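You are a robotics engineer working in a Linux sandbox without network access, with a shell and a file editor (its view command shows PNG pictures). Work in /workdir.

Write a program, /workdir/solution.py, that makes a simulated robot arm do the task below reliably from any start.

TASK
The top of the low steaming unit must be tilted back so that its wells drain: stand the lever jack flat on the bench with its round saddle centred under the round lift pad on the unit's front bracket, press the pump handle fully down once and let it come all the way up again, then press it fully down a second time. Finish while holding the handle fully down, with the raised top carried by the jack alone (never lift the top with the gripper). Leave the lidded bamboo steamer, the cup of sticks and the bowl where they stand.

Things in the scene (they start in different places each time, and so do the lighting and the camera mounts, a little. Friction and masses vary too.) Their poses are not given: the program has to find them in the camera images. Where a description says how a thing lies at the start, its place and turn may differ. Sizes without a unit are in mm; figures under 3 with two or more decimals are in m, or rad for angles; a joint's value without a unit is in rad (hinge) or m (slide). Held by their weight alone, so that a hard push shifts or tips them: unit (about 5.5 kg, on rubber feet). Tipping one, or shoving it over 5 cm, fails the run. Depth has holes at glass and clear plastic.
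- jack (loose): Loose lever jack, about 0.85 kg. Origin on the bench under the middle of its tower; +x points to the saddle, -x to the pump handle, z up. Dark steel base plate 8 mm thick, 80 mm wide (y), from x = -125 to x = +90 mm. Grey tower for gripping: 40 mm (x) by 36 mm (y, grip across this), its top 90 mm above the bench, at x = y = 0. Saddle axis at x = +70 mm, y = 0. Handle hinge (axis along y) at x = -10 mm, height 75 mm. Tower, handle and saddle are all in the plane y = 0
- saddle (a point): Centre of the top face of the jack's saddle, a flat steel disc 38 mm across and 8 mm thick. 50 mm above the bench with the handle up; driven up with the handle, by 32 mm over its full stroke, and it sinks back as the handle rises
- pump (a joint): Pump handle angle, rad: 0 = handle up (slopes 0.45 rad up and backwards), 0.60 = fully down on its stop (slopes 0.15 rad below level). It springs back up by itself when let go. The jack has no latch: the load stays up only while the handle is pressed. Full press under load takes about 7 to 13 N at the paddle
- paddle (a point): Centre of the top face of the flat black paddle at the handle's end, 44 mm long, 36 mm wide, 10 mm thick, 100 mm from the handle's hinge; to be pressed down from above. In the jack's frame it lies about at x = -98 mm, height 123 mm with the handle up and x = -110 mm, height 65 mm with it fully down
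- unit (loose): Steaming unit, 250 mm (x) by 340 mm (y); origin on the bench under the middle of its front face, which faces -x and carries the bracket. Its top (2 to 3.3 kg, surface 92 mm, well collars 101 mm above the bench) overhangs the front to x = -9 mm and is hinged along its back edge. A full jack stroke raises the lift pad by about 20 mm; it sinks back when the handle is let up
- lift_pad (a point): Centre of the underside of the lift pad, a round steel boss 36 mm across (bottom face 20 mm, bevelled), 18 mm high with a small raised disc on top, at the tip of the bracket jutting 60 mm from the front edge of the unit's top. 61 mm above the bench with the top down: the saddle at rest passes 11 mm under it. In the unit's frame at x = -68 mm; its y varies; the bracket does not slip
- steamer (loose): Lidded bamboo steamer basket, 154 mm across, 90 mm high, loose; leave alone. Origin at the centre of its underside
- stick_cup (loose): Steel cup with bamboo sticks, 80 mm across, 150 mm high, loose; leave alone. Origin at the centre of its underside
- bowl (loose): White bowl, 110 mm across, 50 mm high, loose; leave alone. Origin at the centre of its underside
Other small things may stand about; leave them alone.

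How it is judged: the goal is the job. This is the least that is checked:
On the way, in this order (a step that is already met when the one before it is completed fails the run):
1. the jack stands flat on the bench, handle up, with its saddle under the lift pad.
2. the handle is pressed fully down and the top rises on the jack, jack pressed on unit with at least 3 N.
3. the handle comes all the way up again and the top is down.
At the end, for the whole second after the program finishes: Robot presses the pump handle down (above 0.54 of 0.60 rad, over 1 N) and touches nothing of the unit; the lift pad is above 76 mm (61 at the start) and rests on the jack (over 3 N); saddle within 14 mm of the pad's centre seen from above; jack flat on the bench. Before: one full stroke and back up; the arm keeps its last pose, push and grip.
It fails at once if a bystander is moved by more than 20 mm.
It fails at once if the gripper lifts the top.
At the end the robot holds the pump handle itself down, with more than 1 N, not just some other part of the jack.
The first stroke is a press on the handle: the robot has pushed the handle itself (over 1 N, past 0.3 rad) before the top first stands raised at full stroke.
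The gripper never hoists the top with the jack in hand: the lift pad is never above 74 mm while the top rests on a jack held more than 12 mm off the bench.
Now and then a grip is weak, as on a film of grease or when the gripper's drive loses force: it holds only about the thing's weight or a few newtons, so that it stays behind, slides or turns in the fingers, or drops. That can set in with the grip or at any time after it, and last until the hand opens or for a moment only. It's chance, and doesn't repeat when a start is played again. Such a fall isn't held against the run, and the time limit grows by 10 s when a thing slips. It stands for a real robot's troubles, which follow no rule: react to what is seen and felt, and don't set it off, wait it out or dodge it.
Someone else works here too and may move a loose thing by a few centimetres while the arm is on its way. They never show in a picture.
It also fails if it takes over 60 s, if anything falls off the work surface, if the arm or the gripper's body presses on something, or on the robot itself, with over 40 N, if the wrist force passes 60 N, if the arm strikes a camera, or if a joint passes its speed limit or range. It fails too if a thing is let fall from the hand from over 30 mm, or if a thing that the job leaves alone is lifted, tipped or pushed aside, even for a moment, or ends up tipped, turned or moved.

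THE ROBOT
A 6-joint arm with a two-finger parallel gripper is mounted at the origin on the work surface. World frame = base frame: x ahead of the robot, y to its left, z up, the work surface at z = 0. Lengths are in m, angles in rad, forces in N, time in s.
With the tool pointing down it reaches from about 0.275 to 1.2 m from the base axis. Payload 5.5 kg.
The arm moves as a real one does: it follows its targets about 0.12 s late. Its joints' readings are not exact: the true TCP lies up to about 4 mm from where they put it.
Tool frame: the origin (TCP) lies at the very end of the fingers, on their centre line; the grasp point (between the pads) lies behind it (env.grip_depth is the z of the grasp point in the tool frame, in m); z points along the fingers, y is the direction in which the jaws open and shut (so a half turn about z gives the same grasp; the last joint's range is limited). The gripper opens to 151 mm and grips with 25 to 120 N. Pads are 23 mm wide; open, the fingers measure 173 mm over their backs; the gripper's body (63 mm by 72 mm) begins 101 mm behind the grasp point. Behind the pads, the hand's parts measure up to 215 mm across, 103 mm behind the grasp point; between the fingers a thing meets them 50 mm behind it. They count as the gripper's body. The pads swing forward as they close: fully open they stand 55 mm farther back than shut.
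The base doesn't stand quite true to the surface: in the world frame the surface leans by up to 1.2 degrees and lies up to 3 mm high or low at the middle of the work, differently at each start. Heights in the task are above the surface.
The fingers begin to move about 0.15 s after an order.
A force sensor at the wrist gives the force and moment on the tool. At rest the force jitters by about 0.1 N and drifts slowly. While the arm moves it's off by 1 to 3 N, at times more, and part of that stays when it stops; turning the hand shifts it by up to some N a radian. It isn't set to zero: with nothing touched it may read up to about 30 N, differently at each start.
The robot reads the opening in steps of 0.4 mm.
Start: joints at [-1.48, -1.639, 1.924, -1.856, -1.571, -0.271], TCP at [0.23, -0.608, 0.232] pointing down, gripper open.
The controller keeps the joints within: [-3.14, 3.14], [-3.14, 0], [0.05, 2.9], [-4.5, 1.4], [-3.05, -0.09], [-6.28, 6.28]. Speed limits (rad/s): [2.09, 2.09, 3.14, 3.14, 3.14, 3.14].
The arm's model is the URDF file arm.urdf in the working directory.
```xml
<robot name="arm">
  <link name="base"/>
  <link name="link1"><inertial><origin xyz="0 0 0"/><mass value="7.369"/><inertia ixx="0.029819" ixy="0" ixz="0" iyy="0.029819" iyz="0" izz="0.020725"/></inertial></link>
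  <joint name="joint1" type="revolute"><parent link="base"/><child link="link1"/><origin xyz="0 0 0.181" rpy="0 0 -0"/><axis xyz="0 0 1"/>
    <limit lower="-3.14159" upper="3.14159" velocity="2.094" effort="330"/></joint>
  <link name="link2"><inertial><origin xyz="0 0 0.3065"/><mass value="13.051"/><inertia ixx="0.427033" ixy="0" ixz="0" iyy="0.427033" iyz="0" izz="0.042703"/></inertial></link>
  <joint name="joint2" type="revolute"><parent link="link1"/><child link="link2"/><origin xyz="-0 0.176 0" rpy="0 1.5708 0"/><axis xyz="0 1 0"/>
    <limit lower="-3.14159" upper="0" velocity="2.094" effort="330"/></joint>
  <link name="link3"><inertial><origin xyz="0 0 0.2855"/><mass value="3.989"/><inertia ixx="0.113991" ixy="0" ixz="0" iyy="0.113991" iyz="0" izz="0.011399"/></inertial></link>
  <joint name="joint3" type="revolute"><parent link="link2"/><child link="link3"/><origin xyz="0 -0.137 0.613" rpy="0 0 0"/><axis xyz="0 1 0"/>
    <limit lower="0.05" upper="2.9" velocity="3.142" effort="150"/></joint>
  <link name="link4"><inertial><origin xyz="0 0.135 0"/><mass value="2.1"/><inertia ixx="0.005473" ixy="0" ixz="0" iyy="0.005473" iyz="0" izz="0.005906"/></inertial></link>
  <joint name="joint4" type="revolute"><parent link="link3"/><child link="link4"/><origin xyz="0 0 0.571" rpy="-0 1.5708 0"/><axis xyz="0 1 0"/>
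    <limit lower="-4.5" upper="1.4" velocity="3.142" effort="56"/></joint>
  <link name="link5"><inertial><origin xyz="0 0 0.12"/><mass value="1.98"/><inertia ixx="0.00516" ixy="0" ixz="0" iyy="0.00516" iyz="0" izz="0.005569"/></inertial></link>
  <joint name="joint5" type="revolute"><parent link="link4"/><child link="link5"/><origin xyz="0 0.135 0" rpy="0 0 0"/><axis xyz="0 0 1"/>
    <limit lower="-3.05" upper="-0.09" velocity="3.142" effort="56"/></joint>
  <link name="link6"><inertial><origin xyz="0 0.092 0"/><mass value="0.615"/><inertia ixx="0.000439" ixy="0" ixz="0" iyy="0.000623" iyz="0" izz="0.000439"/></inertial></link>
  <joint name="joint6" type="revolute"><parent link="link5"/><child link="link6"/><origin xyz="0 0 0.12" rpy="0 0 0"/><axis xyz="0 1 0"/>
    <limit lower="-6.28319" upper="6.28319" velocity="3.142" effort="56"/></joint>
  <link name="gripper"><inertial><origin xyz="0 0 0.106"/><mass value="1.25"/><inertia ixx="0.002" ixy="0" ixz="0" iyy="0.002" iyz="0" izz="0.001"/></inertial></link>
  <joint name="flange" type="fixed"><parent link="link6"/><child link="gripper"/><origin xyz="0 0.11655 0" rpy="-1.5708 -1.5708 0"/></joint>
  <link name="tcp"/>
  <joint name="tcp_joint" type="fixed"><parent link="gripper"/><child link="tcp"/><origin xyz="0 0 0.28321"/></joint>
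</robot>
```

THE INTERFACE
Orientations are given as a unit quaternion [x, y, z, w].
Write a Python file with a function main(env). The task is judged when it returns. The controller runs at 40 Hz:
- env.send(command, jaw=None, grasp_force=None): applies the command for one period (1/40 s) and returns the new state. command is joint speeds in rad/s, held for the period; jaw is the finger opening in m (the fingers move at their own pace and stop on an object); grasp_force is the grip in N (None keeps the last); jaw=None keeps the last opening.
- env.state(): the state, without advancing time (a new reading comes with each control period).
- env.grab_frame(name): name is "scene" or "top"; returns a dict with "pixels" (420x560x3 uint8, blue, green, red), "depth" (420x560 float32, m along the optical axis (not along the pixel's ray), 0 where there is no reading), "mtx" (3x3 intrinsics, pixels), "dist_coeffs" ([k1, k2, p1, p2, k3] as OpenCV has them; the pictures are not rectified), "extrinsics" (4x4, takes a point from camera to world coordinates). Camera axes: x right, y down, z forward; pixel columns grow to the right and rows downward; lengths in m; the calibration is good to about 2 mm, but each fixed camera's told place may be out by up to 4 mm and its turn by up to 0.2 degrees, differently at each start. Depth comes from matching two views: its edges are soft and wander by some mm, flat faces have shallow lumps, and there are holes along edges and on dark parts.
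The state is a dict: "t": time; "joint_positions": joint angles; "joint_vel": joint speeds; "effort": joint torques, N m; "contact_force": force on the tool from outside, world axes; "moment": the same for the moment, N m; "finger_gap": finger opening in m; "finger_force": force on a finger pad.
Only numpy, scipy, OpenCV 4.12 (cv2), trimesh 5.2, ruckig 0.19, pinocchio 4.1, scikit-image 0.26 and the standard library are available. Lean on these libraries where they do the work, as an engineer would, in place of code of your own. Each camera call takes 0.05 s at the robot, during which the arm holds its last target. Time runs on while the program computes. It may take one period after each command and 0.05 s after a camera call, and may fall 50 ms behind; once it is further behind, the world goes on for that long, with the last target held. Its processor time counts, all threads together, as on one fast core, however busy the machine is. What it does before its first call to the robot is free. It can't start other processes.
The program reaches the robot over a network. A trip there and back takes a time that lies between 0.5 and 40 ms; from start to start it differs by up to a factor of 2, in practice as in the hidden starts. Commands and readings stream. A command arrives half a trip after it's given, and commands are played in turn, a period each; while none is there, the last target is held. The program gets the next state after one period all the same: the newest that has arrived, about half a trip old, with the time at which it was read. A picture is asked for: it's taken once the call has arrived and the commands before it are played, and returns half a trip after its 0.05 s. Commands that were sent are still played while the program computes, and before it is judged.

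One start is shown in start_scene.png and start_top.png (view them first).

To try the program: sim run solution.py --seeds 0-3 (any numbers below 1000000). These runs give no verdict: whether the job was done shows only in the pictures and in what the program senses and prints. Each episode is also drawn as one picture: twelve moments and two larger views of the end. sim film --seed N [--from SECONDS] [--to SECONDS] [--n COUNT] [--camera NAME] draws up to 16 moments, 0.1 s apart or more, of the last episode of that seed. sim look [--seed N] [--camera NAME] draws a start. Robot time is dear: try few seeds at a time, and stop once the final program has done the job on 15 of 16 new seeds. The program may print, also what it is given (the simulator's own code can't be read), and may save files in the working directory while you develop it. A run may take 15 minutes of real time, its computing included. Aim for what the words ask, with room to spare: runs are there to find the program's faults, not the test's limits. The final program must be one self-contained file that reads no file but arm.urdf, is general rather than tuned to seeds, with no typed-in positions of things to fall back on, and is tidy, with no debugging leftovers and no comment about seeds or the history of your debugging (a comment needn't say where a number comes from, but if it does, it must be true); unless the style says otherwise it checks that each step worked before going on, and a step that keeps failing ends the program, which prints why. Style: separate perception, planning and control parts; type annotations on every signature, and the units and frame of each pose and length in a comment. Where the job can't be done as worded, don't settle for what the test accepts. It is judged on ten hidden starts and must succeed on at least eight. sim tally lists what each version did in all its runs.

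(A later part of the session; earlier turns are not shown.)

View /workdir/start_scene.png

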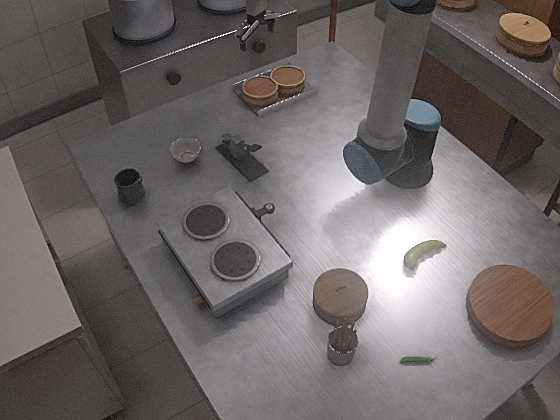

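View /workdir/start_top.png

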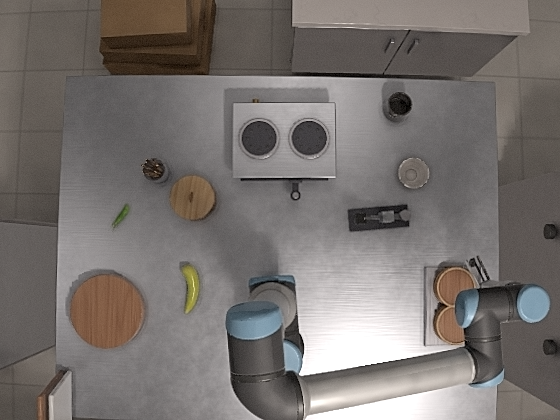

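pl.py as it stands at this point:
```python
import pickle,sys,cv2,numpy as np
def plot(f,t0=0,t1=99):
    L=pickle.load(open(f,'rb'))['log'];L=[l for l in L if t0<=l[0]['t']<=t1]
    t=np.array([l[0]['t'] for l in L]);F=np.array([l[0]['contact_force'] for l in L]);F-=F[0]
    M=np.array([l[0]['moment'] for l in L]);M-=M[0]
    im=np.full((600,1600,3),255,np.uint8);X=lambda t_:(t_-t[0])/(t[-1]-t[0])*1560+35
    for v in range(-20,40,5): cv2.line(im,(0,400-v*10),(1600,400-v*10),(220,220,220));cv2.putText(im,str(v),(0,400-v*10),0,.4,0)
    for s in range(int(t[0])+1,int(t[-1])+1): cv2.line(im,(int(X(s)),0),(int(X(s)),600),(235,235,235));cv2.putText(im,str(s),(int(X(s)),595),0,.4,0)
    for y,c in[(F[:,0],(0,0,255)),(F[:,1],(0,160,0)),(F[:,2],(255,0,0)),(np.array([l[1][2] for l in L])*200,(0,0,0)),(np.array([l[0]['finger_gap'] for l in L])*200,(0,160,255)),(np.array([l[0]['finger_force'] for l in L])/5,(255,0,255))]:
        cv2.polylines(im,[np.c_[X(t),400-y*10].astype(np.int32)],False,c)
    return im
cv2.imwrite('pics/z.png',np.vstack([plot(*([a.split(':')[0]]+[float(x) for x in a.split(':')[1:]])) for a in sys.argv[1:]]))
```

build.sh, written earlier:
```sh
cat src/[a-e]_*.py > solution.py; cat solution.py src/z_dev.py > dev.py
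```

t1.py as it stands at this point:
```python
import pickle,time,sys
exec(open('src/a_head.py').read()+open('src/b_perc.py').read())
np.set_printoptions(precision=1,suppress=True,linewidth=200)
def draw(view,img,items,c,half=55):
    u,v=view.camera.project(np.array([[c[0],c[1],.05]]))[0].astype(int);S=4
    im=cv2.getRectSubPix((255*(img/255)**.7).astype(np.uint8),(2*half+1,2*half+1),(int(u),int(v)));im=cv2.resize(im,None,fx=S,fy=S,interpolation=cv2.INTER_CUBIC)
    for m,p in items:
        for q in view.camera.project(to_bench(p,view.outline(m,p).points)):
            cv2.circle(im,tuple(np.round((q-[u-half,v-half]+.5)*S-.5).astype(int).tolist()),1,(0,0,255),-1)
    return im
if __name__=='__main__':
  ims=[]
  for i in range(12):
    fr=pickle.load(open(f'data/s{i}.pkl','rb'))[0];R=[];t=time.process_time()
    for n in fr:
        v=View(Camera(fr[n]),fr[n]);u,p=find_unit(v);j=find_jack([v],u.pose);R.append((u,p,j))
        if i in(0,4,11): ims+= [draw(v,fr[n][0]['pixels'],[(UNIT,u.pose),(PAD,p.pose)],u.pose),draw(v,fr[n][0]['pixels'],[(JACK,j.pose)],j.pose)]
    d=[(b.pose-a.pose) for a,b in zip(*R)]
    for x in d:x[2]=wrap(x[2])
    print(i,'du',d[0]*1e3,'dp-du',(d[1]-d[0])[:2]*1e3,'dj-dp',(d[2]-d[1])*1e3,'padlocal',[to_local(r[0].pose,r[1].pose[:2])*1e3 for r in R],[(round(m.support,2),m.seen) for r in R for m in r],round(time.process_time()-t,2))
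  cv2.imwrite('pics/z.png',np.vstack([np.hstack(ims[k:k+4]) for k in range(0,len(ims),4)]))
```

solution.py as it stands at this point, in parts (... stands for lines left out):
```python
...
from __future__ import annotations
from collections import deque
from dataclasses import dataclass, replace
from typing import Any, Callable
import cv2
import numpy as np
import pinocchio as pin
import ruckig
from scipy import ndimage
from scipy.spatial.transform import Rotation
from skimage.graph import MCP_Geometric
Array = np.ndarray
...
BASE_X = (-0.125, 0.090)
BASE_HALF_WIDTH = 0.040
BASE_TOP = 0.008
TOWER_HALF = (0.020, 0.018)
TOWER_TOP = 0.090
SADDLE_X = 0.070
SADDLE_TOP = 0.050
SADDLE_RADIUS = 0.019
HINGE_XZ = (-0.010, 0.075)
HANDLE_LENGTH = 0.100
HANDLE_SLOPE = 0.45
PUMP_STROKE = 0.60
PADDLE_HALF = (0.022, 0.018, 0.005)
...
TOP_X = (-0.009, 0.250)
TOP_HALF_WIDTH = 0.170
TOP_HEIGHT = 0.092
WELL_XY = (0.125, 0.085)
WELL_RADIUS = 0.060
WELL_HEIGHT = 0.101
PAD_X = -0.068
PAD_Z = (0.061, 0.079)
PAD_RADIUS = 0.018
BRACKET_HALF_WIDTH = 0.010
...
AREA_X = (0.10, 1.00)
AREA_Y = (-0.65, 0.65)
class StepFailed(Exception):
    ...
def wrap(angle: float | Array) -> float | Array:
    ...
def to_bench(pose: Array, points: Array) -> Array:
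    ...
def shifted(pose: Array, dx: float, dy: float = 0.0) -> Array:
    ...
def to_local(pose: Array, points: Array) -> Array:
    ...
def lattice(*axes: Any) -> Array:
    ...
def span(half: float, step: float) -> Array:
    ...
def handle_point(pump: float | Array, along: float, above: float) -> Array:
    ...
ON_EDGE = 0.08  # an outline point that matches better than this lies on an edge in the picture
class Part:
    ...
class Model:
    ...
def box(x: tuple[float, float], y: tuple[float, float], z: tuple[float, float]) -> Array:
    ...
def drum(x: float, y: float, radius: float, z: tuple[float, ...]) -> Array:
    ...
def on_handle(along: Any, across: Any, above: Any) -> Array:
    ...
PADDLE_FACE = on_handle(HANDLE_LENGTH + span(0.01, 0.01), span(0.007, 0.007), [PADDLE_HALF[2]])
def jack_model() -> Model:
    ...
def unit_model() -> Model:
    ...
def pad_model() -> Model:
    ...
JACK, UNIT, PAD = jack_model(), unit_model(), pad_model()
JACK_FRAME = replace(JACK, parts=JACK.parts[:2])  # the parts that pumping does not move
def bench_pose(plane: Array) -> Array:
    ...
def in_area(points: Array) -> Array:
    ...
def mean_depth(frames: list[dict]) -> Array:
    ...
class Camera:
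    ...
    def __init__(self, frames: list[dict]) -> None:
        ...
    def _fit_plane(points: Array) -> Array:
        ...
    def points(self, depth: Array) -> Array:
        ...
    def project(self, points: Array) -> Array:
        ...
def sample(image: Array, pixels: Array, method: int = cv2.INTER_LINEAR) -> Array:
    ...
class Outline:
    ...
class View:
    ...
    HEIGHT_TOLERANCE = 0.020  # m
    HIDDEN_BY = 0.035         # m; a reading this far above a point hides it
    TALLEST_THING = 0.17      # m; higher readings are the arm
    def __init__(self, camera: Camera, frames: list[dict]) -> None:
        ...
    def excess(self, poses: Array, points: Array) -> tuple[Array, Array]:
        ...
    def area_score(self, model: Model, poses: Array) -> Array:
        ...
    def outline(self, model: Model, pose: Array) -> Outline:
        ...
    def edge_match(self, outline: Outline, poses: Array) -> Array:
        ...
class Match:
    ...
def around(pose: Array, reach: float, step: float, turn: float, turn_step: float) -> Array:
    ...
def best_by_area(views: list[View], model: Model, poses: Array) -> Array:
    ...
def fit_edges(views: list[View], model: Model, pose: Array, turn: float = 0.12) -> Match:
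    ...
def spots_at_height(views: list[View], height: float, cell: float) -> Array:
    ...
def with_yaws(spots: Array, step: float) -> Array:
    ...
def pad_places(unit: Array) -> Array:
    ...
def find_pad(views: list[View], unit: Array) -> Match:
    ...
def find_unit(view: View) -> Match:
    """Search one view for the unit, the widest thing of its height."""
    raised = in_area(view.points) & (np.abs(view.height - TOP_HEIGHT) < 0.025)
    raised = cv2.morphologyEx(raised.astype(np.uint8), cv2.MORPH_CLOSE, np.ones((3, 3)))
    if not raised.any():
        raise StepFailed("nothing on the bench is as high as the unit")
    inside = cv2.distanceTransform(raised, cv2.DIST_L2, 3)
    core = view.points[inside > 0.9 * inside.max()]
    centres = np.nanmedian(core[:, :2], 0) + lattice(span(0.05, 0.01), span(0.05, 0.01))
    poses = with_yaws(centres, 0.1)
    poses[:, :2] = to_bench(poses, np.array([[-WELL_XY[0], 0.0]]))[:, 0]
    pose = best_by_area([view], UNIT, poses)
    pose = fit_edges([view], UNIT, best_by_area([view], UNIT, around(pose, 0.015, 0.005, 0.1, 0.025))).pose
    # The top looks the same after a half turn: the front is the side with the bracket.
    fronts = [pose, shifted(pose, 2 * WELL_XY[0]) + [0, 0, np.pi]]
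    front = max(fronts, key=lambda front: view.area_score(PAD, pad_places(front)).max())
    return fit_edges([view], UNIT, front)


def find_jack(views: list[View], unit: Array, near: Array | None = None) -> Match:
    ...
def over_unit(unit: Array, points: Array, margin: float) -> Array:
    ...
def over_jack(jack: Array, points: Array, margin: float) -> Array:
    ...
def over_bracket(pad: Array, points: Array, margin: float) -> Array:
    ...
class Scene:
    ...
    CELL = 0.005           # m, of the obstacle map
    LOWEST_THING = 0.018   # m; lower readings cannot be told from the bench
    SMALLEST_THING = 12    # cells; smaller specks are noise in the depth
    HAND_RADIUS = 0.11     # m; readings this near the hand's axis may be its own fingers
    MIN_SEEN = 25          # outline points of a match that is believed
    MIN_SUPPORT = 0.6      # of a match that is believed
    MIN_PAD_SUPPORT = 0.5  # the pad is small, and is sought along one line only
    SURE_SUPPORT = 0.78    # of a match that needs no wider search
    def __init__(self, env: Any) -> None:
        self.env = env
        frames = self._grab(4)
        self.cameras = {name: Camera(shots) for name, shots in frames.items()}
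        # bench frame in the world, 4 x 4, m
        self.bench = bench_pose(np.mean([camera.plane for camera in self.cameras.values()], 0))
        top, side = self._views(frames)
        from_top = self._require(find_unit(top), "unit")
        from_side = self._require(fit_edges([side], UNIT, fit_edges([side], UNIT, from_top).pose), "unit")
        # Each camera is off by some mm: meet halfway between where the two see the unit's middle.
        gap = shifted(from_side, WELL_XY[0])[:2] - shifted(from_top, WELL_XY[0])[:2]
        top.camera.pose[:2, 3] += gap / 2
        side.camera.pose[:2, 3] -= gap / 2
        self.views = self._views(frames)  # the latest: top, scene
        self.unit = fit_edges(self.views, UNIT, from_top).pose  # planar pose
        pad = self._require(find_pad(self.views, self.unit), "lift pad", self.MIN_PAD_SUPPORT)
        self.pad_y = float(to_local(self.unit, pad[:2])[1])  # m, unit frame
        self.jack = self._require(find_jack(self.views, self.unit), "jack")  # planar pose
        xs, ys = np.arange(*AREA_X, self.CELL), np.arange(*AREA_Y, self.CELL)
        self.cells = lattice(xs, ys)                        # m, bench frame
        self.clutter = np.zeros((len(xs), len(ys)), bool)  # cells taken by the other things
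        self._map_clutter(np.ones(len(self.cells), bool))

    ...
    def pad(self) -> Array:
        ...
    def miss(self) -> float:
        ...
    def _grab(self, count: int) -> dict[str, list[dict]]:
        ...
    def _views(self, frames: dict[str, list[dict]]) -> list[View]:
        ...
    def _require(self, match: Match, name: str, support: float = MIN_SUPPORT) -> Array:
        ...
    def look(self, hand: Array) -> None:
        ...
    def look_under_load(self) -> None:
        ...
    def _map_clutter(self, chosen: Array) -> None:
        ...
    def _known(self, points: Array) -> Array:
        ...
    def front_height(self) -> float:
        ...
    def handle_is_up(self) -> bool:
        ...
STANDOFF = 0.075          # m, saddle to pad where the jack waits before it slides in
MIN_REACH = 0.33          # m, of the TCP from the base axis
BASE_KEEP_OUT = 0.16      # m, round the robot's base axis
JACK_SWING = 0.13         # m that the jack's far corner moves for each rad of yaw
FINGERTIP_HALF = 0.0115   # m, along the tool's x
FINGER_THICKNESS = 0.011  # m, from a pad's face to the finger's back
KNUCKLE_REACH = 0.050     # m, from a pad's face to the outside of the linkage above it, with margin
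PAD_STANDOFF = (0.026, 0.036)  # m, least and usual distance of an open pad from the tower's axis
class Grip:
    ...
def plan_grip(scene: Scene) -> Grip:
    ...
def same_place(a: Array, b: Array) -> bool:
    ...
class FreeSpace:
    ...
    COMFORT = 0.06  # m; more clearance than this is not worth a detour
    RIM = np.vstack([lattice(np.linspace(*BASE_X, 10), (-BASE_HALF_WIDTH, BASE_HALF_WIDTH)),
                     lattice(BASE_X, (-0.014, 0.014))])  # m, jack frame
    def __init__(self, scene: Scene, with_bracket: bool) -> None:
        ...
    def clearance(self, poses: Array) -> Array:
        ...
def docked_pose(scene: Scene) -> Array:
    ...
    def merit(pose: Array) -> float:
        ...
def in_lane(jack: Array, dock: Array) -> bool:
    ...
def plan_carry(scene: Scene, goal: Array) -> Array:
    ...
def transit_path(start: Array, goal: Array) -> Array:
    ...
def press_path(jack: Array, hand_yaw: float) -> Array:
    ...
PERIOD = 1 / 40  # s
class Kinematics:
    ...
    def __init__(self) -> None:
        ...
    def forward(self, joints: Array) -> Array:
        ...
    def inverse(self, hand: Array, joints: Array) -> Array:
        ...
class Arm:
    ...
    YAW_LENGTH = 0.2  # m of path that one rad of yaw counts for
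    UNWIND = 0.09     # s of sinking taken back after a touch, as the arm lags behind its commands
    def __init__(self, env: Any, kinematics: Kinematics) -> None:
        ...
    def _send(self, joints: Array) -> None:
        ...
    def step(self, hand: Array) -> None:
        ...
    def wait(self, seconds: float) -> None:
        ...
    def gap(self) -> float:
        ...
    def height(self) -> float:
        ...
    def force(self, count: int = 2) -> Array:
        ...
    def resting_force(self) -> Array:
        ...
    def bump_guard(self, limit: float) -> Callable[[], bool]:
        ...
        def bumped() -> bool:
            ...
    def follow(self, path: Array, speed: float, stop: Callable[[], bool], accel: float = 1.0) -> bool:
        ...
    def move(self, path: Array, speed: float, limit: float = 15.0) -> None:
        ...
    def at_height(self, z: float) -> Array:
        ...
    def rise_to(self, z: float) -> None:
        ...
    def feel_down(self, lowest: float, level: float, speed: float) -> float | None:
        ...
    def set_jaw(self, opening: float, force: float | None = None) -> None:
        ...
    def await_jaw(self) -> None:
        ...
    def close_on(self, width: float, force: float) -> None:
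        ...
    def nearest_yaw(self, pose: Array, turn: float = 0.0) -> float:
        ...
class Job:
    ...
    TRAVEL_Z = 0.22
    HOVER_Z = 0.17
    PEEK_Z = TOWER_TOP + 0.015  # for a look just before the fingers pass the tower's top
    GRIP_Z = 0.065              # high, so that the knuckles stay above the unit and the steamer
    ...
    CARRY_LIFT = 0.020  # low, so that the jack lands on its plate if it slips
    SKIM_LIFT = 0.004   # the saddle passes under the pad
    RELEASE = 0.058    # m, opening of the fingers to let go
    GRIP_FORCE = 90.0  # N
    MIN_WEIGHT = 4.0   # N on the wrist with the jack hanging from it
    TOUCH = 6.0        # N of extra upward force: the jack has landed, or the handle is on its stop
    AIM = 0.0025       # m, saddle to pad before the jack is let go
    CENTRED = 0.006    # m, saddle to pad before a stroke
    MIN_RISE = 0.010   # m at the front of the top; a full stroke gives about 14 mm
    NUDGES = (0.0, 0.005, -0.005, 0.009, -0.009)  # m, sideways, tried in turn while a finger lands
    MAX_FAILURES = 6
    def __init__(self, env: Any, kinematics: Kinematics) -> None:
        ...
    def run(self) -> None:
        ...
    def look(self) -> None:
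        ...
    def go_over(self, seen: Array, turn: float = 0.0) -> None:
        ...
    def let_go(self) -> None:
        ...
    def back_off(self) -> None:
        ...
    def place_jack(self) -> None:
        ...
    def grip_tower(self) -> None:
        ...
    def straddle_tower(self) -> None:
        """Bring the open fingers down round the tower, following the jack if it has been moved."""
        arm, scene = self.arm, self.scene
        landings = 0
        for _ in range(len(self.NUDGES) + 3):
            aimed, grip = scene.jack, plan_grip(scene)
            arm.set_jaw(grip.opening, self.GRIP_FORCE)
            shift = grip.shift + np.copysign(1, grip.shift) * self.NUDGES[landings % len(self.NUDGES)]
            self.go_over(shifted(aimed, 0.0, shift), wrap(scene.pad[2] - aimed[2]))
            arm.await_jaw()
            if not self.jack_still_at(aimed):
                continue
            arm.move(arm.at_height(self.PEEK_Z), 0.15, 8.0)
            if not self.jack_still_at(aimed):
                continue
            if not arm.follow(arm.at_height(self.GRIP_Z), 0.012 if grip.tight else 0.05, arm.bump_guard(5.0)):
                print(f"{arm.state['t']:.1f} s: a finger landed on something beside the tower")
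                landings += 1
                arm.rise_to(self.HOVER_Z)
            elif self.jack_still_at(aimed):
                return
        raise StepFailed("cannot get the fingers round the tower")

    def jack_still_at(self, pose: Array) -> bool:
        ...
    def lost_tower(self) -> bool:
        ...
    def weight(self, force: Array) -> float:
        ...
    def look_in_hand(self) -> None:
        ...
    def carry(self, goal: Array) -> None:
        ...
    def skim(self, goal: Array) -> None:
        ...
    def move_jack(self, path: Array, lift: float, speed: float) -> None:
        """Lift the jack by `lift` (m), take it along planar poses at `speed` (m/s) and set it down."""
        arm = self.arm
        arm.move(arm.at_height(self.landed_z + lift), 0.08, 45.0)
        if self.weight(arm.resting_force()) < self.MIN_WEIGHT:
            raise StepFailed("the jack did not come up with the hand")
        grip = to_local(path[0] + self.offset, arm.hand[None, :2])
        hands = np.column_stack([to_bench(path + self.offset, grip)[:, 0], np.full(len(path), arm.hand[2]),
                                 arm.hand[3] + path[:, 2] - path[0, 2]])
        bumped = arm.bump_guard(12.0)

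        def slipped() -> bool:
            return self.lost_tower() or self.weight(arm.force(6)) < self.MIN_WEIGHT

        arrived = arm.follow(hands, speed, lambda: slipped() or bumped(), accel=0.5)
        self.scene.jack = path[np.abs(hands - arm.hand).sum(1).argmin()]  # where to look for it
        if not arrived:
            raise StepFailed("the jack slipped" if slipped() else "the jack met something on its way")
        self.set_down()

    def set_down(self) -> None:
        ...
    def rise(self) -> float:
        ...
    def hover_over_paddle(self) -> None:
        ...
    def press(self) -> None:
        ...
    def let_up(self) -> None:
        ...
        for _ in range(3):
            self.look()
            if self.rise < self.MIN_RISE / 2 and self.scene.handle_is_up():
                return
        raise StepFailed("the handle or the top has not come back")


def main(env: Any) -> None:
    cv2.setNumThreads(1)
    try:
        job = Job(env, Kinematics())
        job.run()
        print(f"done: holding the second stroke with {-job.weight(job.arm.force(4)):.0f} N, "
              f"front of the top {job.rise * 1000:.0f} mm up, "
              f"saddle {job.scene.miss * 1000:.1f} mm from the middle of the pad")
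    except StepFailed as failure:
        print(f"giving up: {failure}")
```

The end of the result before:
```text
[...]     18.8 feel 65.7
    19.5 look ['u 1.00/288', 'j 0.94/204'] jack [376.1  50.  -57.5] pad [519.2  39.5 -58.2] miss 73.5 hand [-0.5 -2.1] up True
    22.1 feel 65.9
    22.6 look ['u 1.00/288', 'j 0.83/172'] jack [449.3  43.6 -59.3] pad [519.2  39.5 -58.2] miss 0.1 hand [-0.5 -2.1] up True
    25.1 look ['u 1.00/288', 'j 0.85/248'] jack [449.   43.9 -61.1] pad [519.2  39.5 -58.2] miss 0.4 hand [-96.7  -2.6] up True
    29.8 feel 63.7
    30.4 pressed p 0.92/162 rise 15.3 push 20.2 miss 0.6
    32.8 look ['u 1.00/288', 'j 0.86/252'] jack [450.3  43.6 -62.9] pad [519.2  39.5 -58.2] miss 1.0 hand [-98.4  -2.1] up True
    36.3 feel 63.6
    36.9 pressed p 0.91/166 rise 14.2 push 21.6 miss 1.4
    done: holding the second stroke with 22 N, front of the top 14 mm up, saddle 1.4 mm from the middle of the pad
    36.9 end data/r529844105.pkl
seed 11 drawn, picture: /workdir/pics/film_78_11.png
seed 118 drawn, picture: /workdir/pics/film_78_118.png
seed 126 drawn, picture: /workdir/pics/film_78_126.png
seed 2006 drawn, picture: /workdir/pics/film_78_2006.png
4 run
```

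```bash
cd /workdir; python3 pl.py data/r695973077.pkl:7:34 data/r61195568.pkl:7:33
```

View /workdir/pics/z.png

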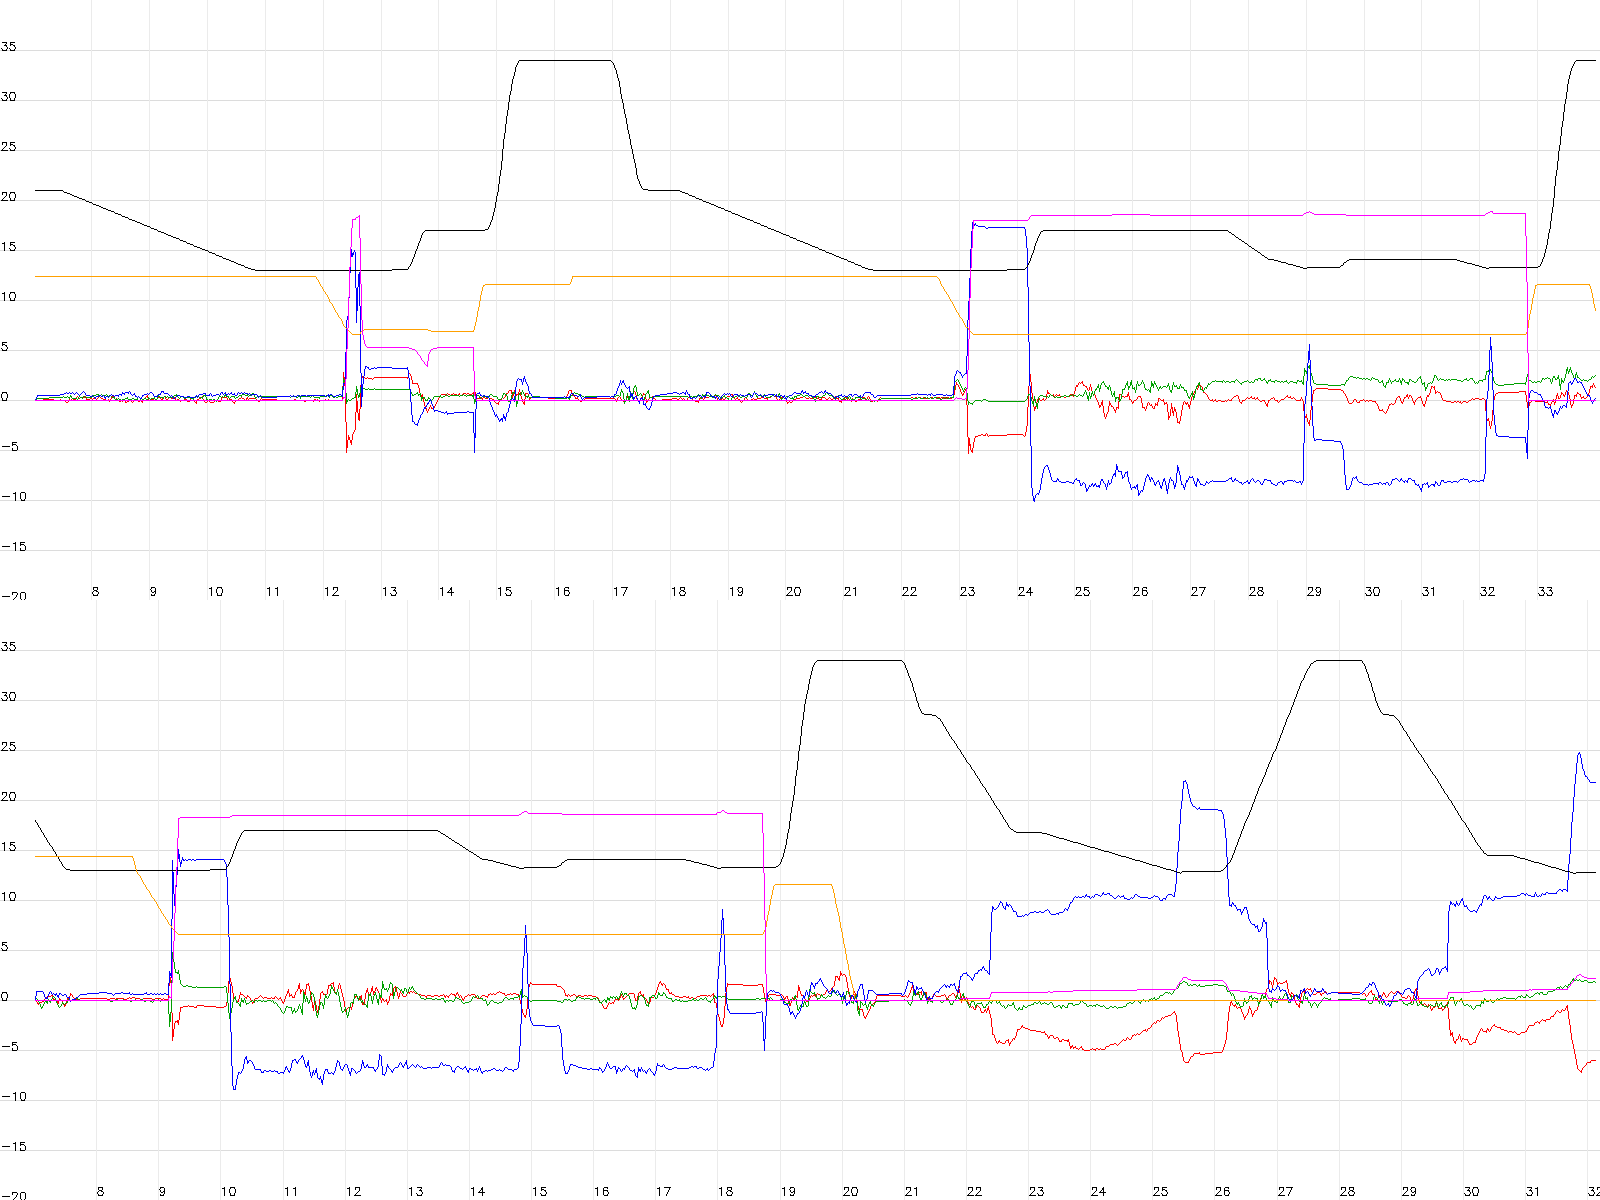

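```bash
cd /workdir; python3 - <<'E'
p='src/e_task.py';s=open(p).read()
s=s.replace('''            if not arm.follow(arm.at_height(self.GRIP_Z), 0.012 if grip.tight else 0.05, arm.bump_guard(5.0)):
''','''            speed = 0.012 if grip.tight else 0.05  # m/s
            if not arm.follow(arm.at_height(self.GRIP_Z), speed, arm.bump_guard(5.0)):
''')
s=s.replace('''        grip = to_local(path[0] + self.offset, arm.hand[None, :2])
        hands = np.column_stack([to_bench(path + self.offset, grip)[:, 0], np.full(len(path), arm.hand[2]),
''','''        grip = to_local(path[0] + self.offset, arm.hand[None, :2])  # m, jack frame
        hands = np.column_stack([to_bench(path + self.offset, grip)[:, 0],
                                 np.full(len(path), arm.hand[2]),
''')
s=s.replace('''def main(env: Any) -> None:
''','''def main(env: Any) -> None:
    """Do the job with the robot behind `env` and print how it ended."""
''')
open(p,'w').write(s)
p='src/b_perc.py';s=open(p).read()
s=s.replace('''    pose = fit_edges([view], UNIT, best_by_area([view], UNIT, around(pose, 0.015, 0.005, 0.1, 0.025))).pose
''','''    pose = best_by_area([view], UNIT, around(pose, 0.015, 0.005, 0.1, 0.025))
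    pose = fit_edges([view], UNIT, pose).pose
''').replace("self.cells = lattice(xs, ys)                        #","self.cells = lattice(xs, ys)                       #")
open(p,'w').write(s)
E
sh build.sh; python3 - <<'E'
import ast,re
src=open('/workdir/solution.py').read();t=ast.parse(src)
for n in ast.walk(t):
    if isinstance(n,ast.FunctionDef) and (n.returns is None or any(a.annotation is None and a.arg!='self' for a in n.args.args)):print('unannotated',n.name)
    if isinstance(n,(ast.FunctionDef,ast.ClassDef)) and len(re.findall(r'\b'+n.name+r'\b',src))<2:print('unused',n.name)
for c in set(re.findall(r'\b[A-Z][A-Z_]{2,}\b',src)):
    if len(re.findall(r'\b'+c+r'\b',src))<2:print('once',c)
print(re.findall(r'.*(?:seed|debug).*',src))
E
rm -f data/r*.pkl; md5sum solution.py; sim run solution.py --seeds 3000-3015 | grep -v drawn
```

```text
unused main
once INTER_LINEAR
once TERM_CRITERIA_COUNT
[]
f161e239ad9946bcc727eb70a9230dd0  solution.py
seed 3000: ran (31.95 s, 1.52 s of it while the program computed)
  peaks (forces smoothed over 0.04 s; joint_speed as a share of its limit): {'wrist_N': 23.05, 'joint_speed': 0.42}; upsets: ['jack was moved 17 mm at 2.3 s']
  printed:
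    done: holding the second stroke with 20 N, front of the top 15 mm up, saddle 0.4 mm from the middle of the pad
seed 3001: ran (34.0 s, 1.11 s of it while the program computed)
  peaks (forces smoothed over 0.04 s; joint_speed as a share of its limit): {'wrist_N': 24.3, 'joint_speed': 0.43}
  printed:
    done: holding the second stroke with 21 N, front of the top 15 mm up, saddle 1.3 mm from the middle of the pad
seed 3002: ran (33.4 s, 1.59 s of it while the program computed)
  peaks (forces smoothed over 0.04 s; joint_speed as a share of its limit): {'wrist_N': 23.86, 'joint_speed': 0.35}
  printed:
    done: holding the second stroke with 21 N, front of the top 14 mm up, saddle 0.4 mm from the middle of the pad
seed 3003: ran (31.76 s, 1.58 s of it while the program computed)
  peaks (forces smoothed over 0.04 s; joint_speed as a share of its limit): {'wrist_N': 21.91, 'joint_speed': 0.31}
  printed:
    done: holding the second stroke with 19 N, front of the top 14 mm up, saddle 1.4 mm from the middle of the pad
seed 3004: ran (33.67 s, 1.23 s of it while the program computed)
  peaks (forces smoothed over 0.04 s; joint_speed as a share of its limit): {'wrist_N': 22.66, 'joint_speed': 0.34}
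  printed:
    done: holding the second stroke with 20 N, front of the top 15 mm up, saddle 0.5 mm from the middle of the pad
seed 3005: ran (32.52 s, 1.11 s of it while the program computed)
  peaks (forces smoothed over 0.04 s; joint_speed as a share of its limit): {'wrist_N': 23.5, 'joint_speed': 0.39}; upsets: ['jack was moved 35 mm at 2.8 s']
  printed:
    done: holding the second stroke with 20 N, front of the top 15 mm up, saddle 1.2 mm from the middle of the pad
seed 3006: ran (38.24 s, 1.43 s of it while the program computed)
  peaks (forces smoothed over 0.04 s; joint_speed as a share of its limit): {'wrist_N': 24.22, 'joint_speed': 0.39}; upsets: ['jack was moved 27 mm at 2.8 s']
  printed:
    14.3 s: the jack has slid down or turned in the fingers
    done: holding the second stroke with 21 N, front of the top 15 mm up, saddle 1.6 mm from the middle of the pad
seed 3007: ran (33.47 s, 1.26 s of it while the program computed)
  peaks (forces smoothed over 0.04 s; joint_speed as a share of its limit): {'wrist_N': 24.42, 'joint_speed': 0.45}; upsets: ['jack was moved 22 mm at 3.0 s']
  printed:
    done: holding the second stroke with 21 N, front of the top 15 mm up, saddle 0.1 mm from the middle of the pad
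seed 3008: ran (44.82 s, 3.22 s of it while the program computed)
  peaks (forces smoothed over 0.04 s; joint_speed as a share of its limit): {'wrist_N': 11.48, 'joint_speed': 0.37}; upsets: ['jack was moved 26 mm at 2.3 s']
  printed:
    8.6 s: no clear way for the jack to the lift pad
    15.4 s: no clear way for the jack to the lift pad
    22.2 s: no clear way for the jack to the lift pad
    29.1 s: no clear way for the jack to the lift pad
    35.9 s: no clear way for the jack to the lift pad
    42.8 s: no clear way for the jack to the lift pad
    giving up: 6 attempts failed
seed 3009: ran (33.63 s, 1.2 s of it while the program computed)
  peaks (forces smoothed over 0.04 s; joint_speed as a share of its limit): {'wrist_N': 22.22, 'joint_speed': 0.45}; upsets: ['jack was moved 21 mm at 2.2 s']
  printed:
    done: holding the second stroke with 18 N, front of the top 15 mm up, saddle 0.6 mm from the middle of the pad
seed 3010: ran (34.28 s, 1.09 s of it while the program computed)
  peaks (forces smoothed over 0.04 s; joint_speed as a share of its limit): {'wrist_N': 23.79, 'joint_speed': 0.37}; upsets: ['jack was moved 18 mm at 3.4 s']
  printed:
    done: holding the second stroke with 20 N, front of the top 15 mm up, saddle 0.7 mm from the middle of the pad
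seed 3011: ran (33.29 s, 1.73 s of it while the program computed)
  peaks (forces smoothed over 0.04 s; joint_speed as a share of its limit): {'wrist_N': 23.31, 'joint_speed': 0.43}; upsets: ['jack was moved 27 mm at 3.5 s']
  printed:
    done: holding the second stroke with 20 N, front of the top 15 mm up, saddle 1.5 mm from the middle of the pad
seed 3012: ran (32.17 s, 1.24 s of it while the program computed)
  peaks (forces smoothed over 0.04 s; joint_speed as a share of its limit): {'wrist_N': 23.91, 'joint_speed': 0.42}
  printed:
    done: holding the second stroke with 21 N, front of the top 15 mm up, saddle 0.5 mm from the middle of the pad
seed 3013: ran (33.7 s, 1.35 s of it while the program computed)
  peaks (forces smoothed over 0.04 s; joint_speed as a share of its limit): {'wrist_N': 24.74, 'joint_speed': 0.44}
  printed:
    done: holding the second stroke with 22 N, front of the top 15 mm up, saddle 0.2 mm from the middle of the pad
seed 3014: ran (44.3 s, 2.12 s of it while the program computed)
  peaks (forces smoothed over 0.04 s; joint_speed as a share of its limit): {'wrist_N': 23.66, 'joint_speed': 0.38}; upsets: ['jack was moved 22 mm at 1.9 s']
  printed:
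    12.5 s: the jack has slid down or turned in the fingers
    19.8 s: the jack did not come up with the hand
    done: holding the second stroke with 20 N, front of the top 13 mm up, saddle 2.3 mm from the middle of the pad
seed 3015: ran (34.43 s, 1.5 s of it while the program computed)
  peaks (forces smoothed over 0.04 s; joint_speed as a share of its limit): {'wrist_N': 21.53, 'joint_speed': 0.46}; upsets: ['jack was moved 17 mm at 3.7 s']
  printed:
    done: holding the second stroke with 19 N, front of the top 15 mm up, saddle 0.5 mm from the middle of the pad
16 run
```

```bash
cd /workdir; cp solution.py frozen.py; cp $(ls -t pics/film_*_3008.png | head -1) pics/f8.png; cp $(ls -t pics/film_*_3014.png | head -1) pics/f14.png; sim tally | tail -8
```

View /workdir/pics/f8.png

View /workdir/pics/f14.png

```text
version 7, dev.py: 5 runs, on seeds 102,105,118,124,126; peak wrist force 26 N, highest fall 0 mm, largest shift of a thing to be left alone 0 mm
version 8, dev.py: 2 runs, on seeds 102,124; peak wrist force 24 N, highest fall 0 mm, largest shift of a thing to be left alone 0 mm
version 9, drop.py: 2 runs, on seeds 1,109; peak wrist force 25 N, highest fall 8 mm, largest shift of a thing to be left alone 0 mm
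version 10, drop2.py: 1 runs, on seeds 109; peak wrist force 15 N, highest fall 7 mm, largest shift of a thing to be left alone 0 mm
version 11, solution.py: 8 runs, on seeds 2000-2007; peak wrist force 26 N, highest fall 0 mm, largest shift of a thing to be left alone 0 mm
version 12, d1.py: 1 runs, on seeds 2006; peak wrist force 15 N, highest fall 0 mm, largest shift of a thing to be left alone 0 mm
version 13, dev.py: 4 runs, on seeds 11,118,126,2006; peak wrist force 26 N, highest fall 0 mm, largest shift of a thing to be left alone 0 mm
version 14, solution.py as it stands: 16 runs, on seeds 3000-3015; peak wrist force 25 N, highest fall 0 mm, largest shift of a thing to be left alone 0 mm
```

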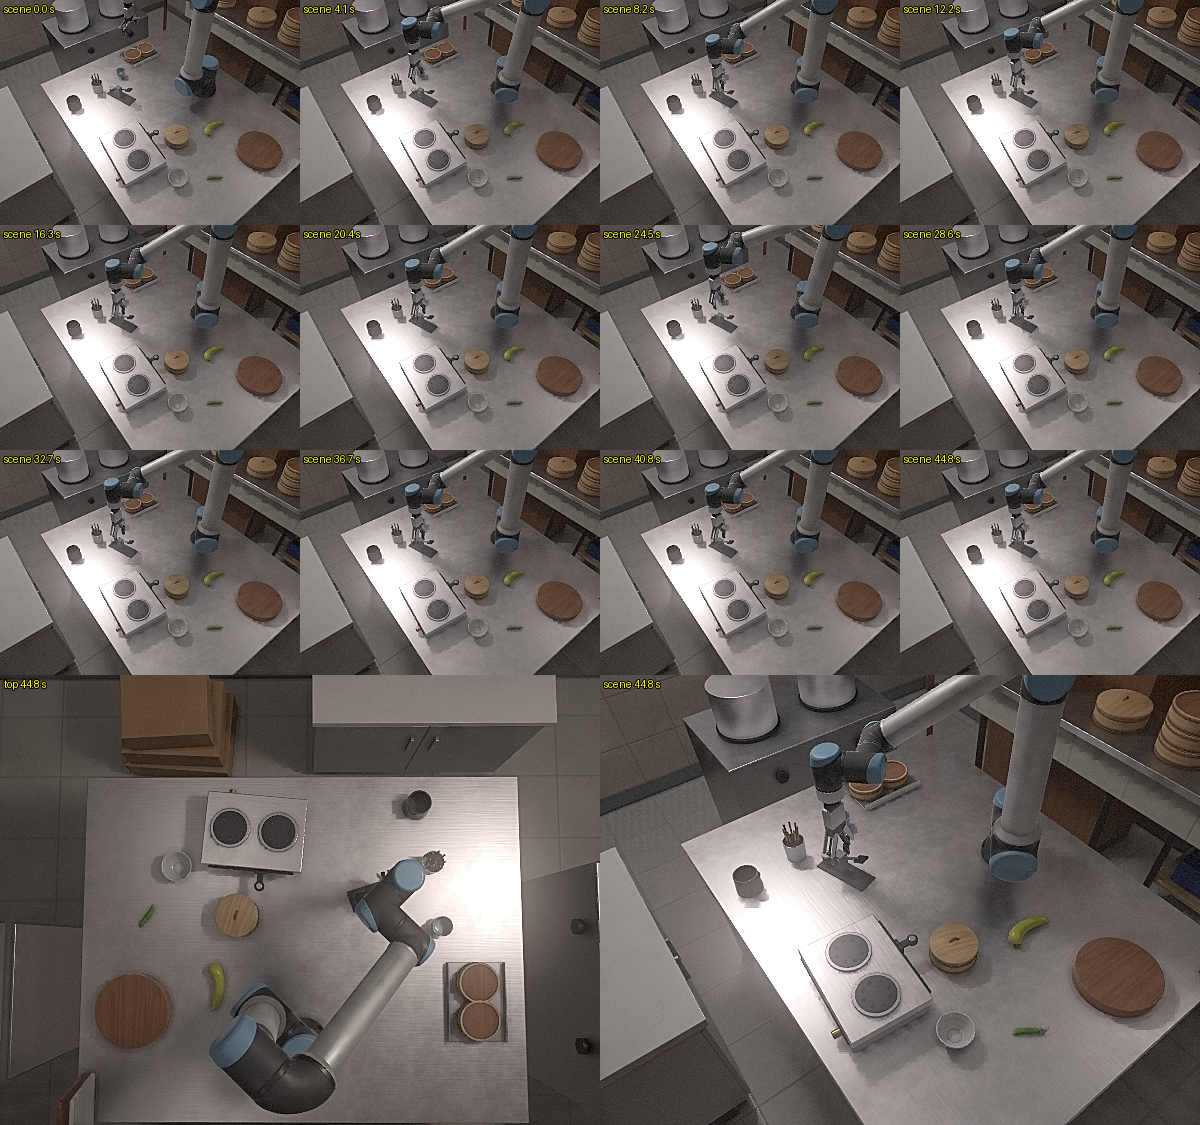

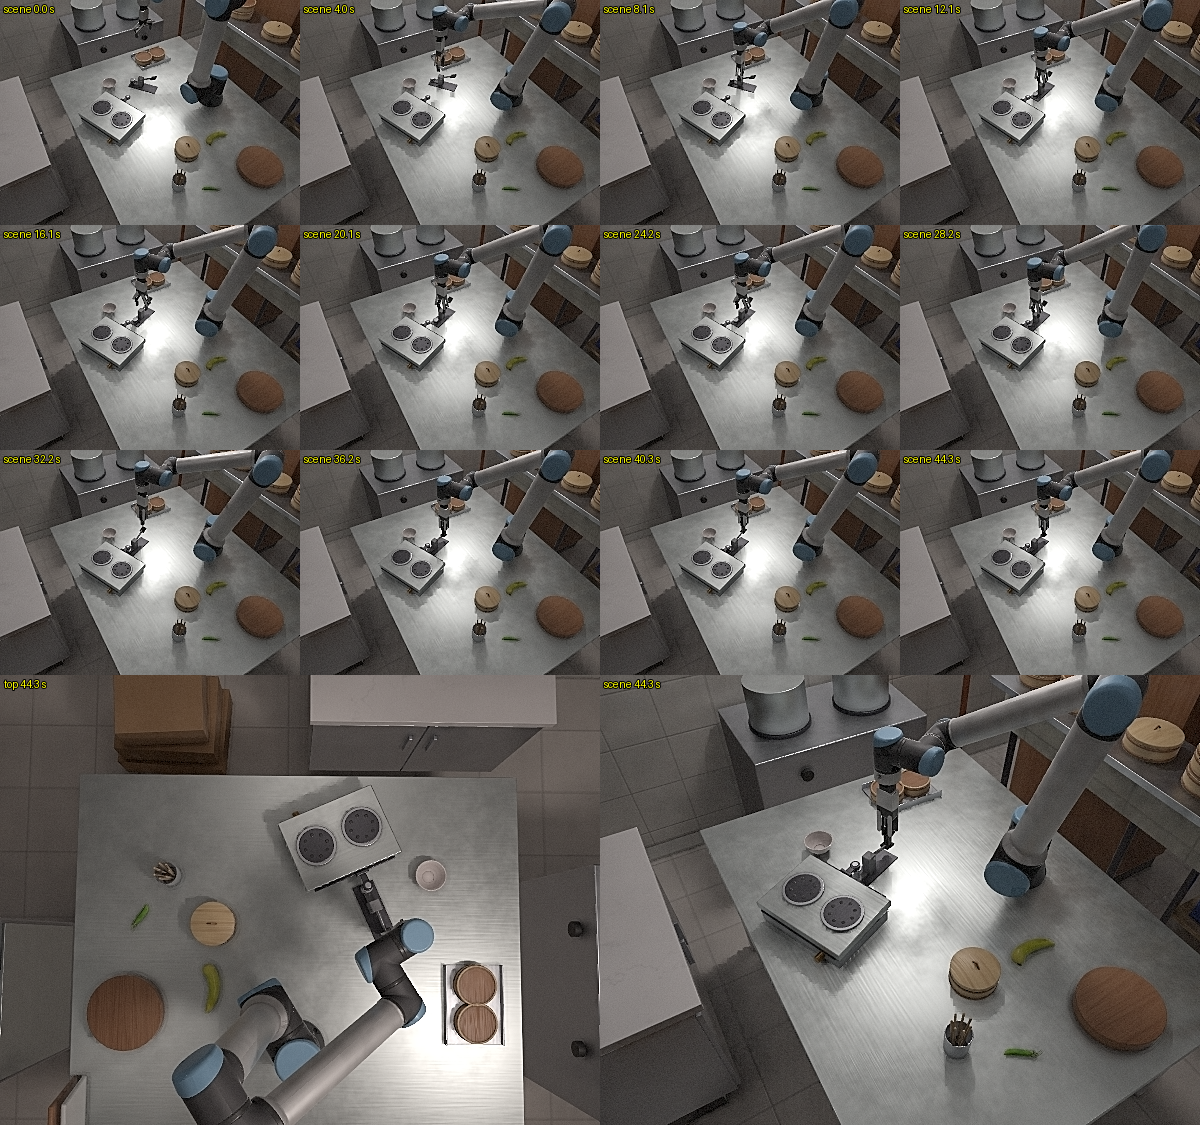

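```bash
cd /workdir; cmp solution.py frozen.py && rm -rf data src __pycache__ t[0-9]*.py v[0-9].py pl.py cap.py cap.log dev.py d1.py drop.py drop2.py frozen.py build.sh; md5sum solution.py; ls; sim tally | tail -1
```

```text
f161e239ad9946bcc727eb70a9230dd0  solution.py
arm.urdf
pics
solution.py
start_scene.png
start_top.png
version 14, solution.py as it stands: 16 runs, on seeds 3000-3015; peak wrist force 25 N, highest fall 0 mm, largest shift of a thing to be left alone 0 mm
```

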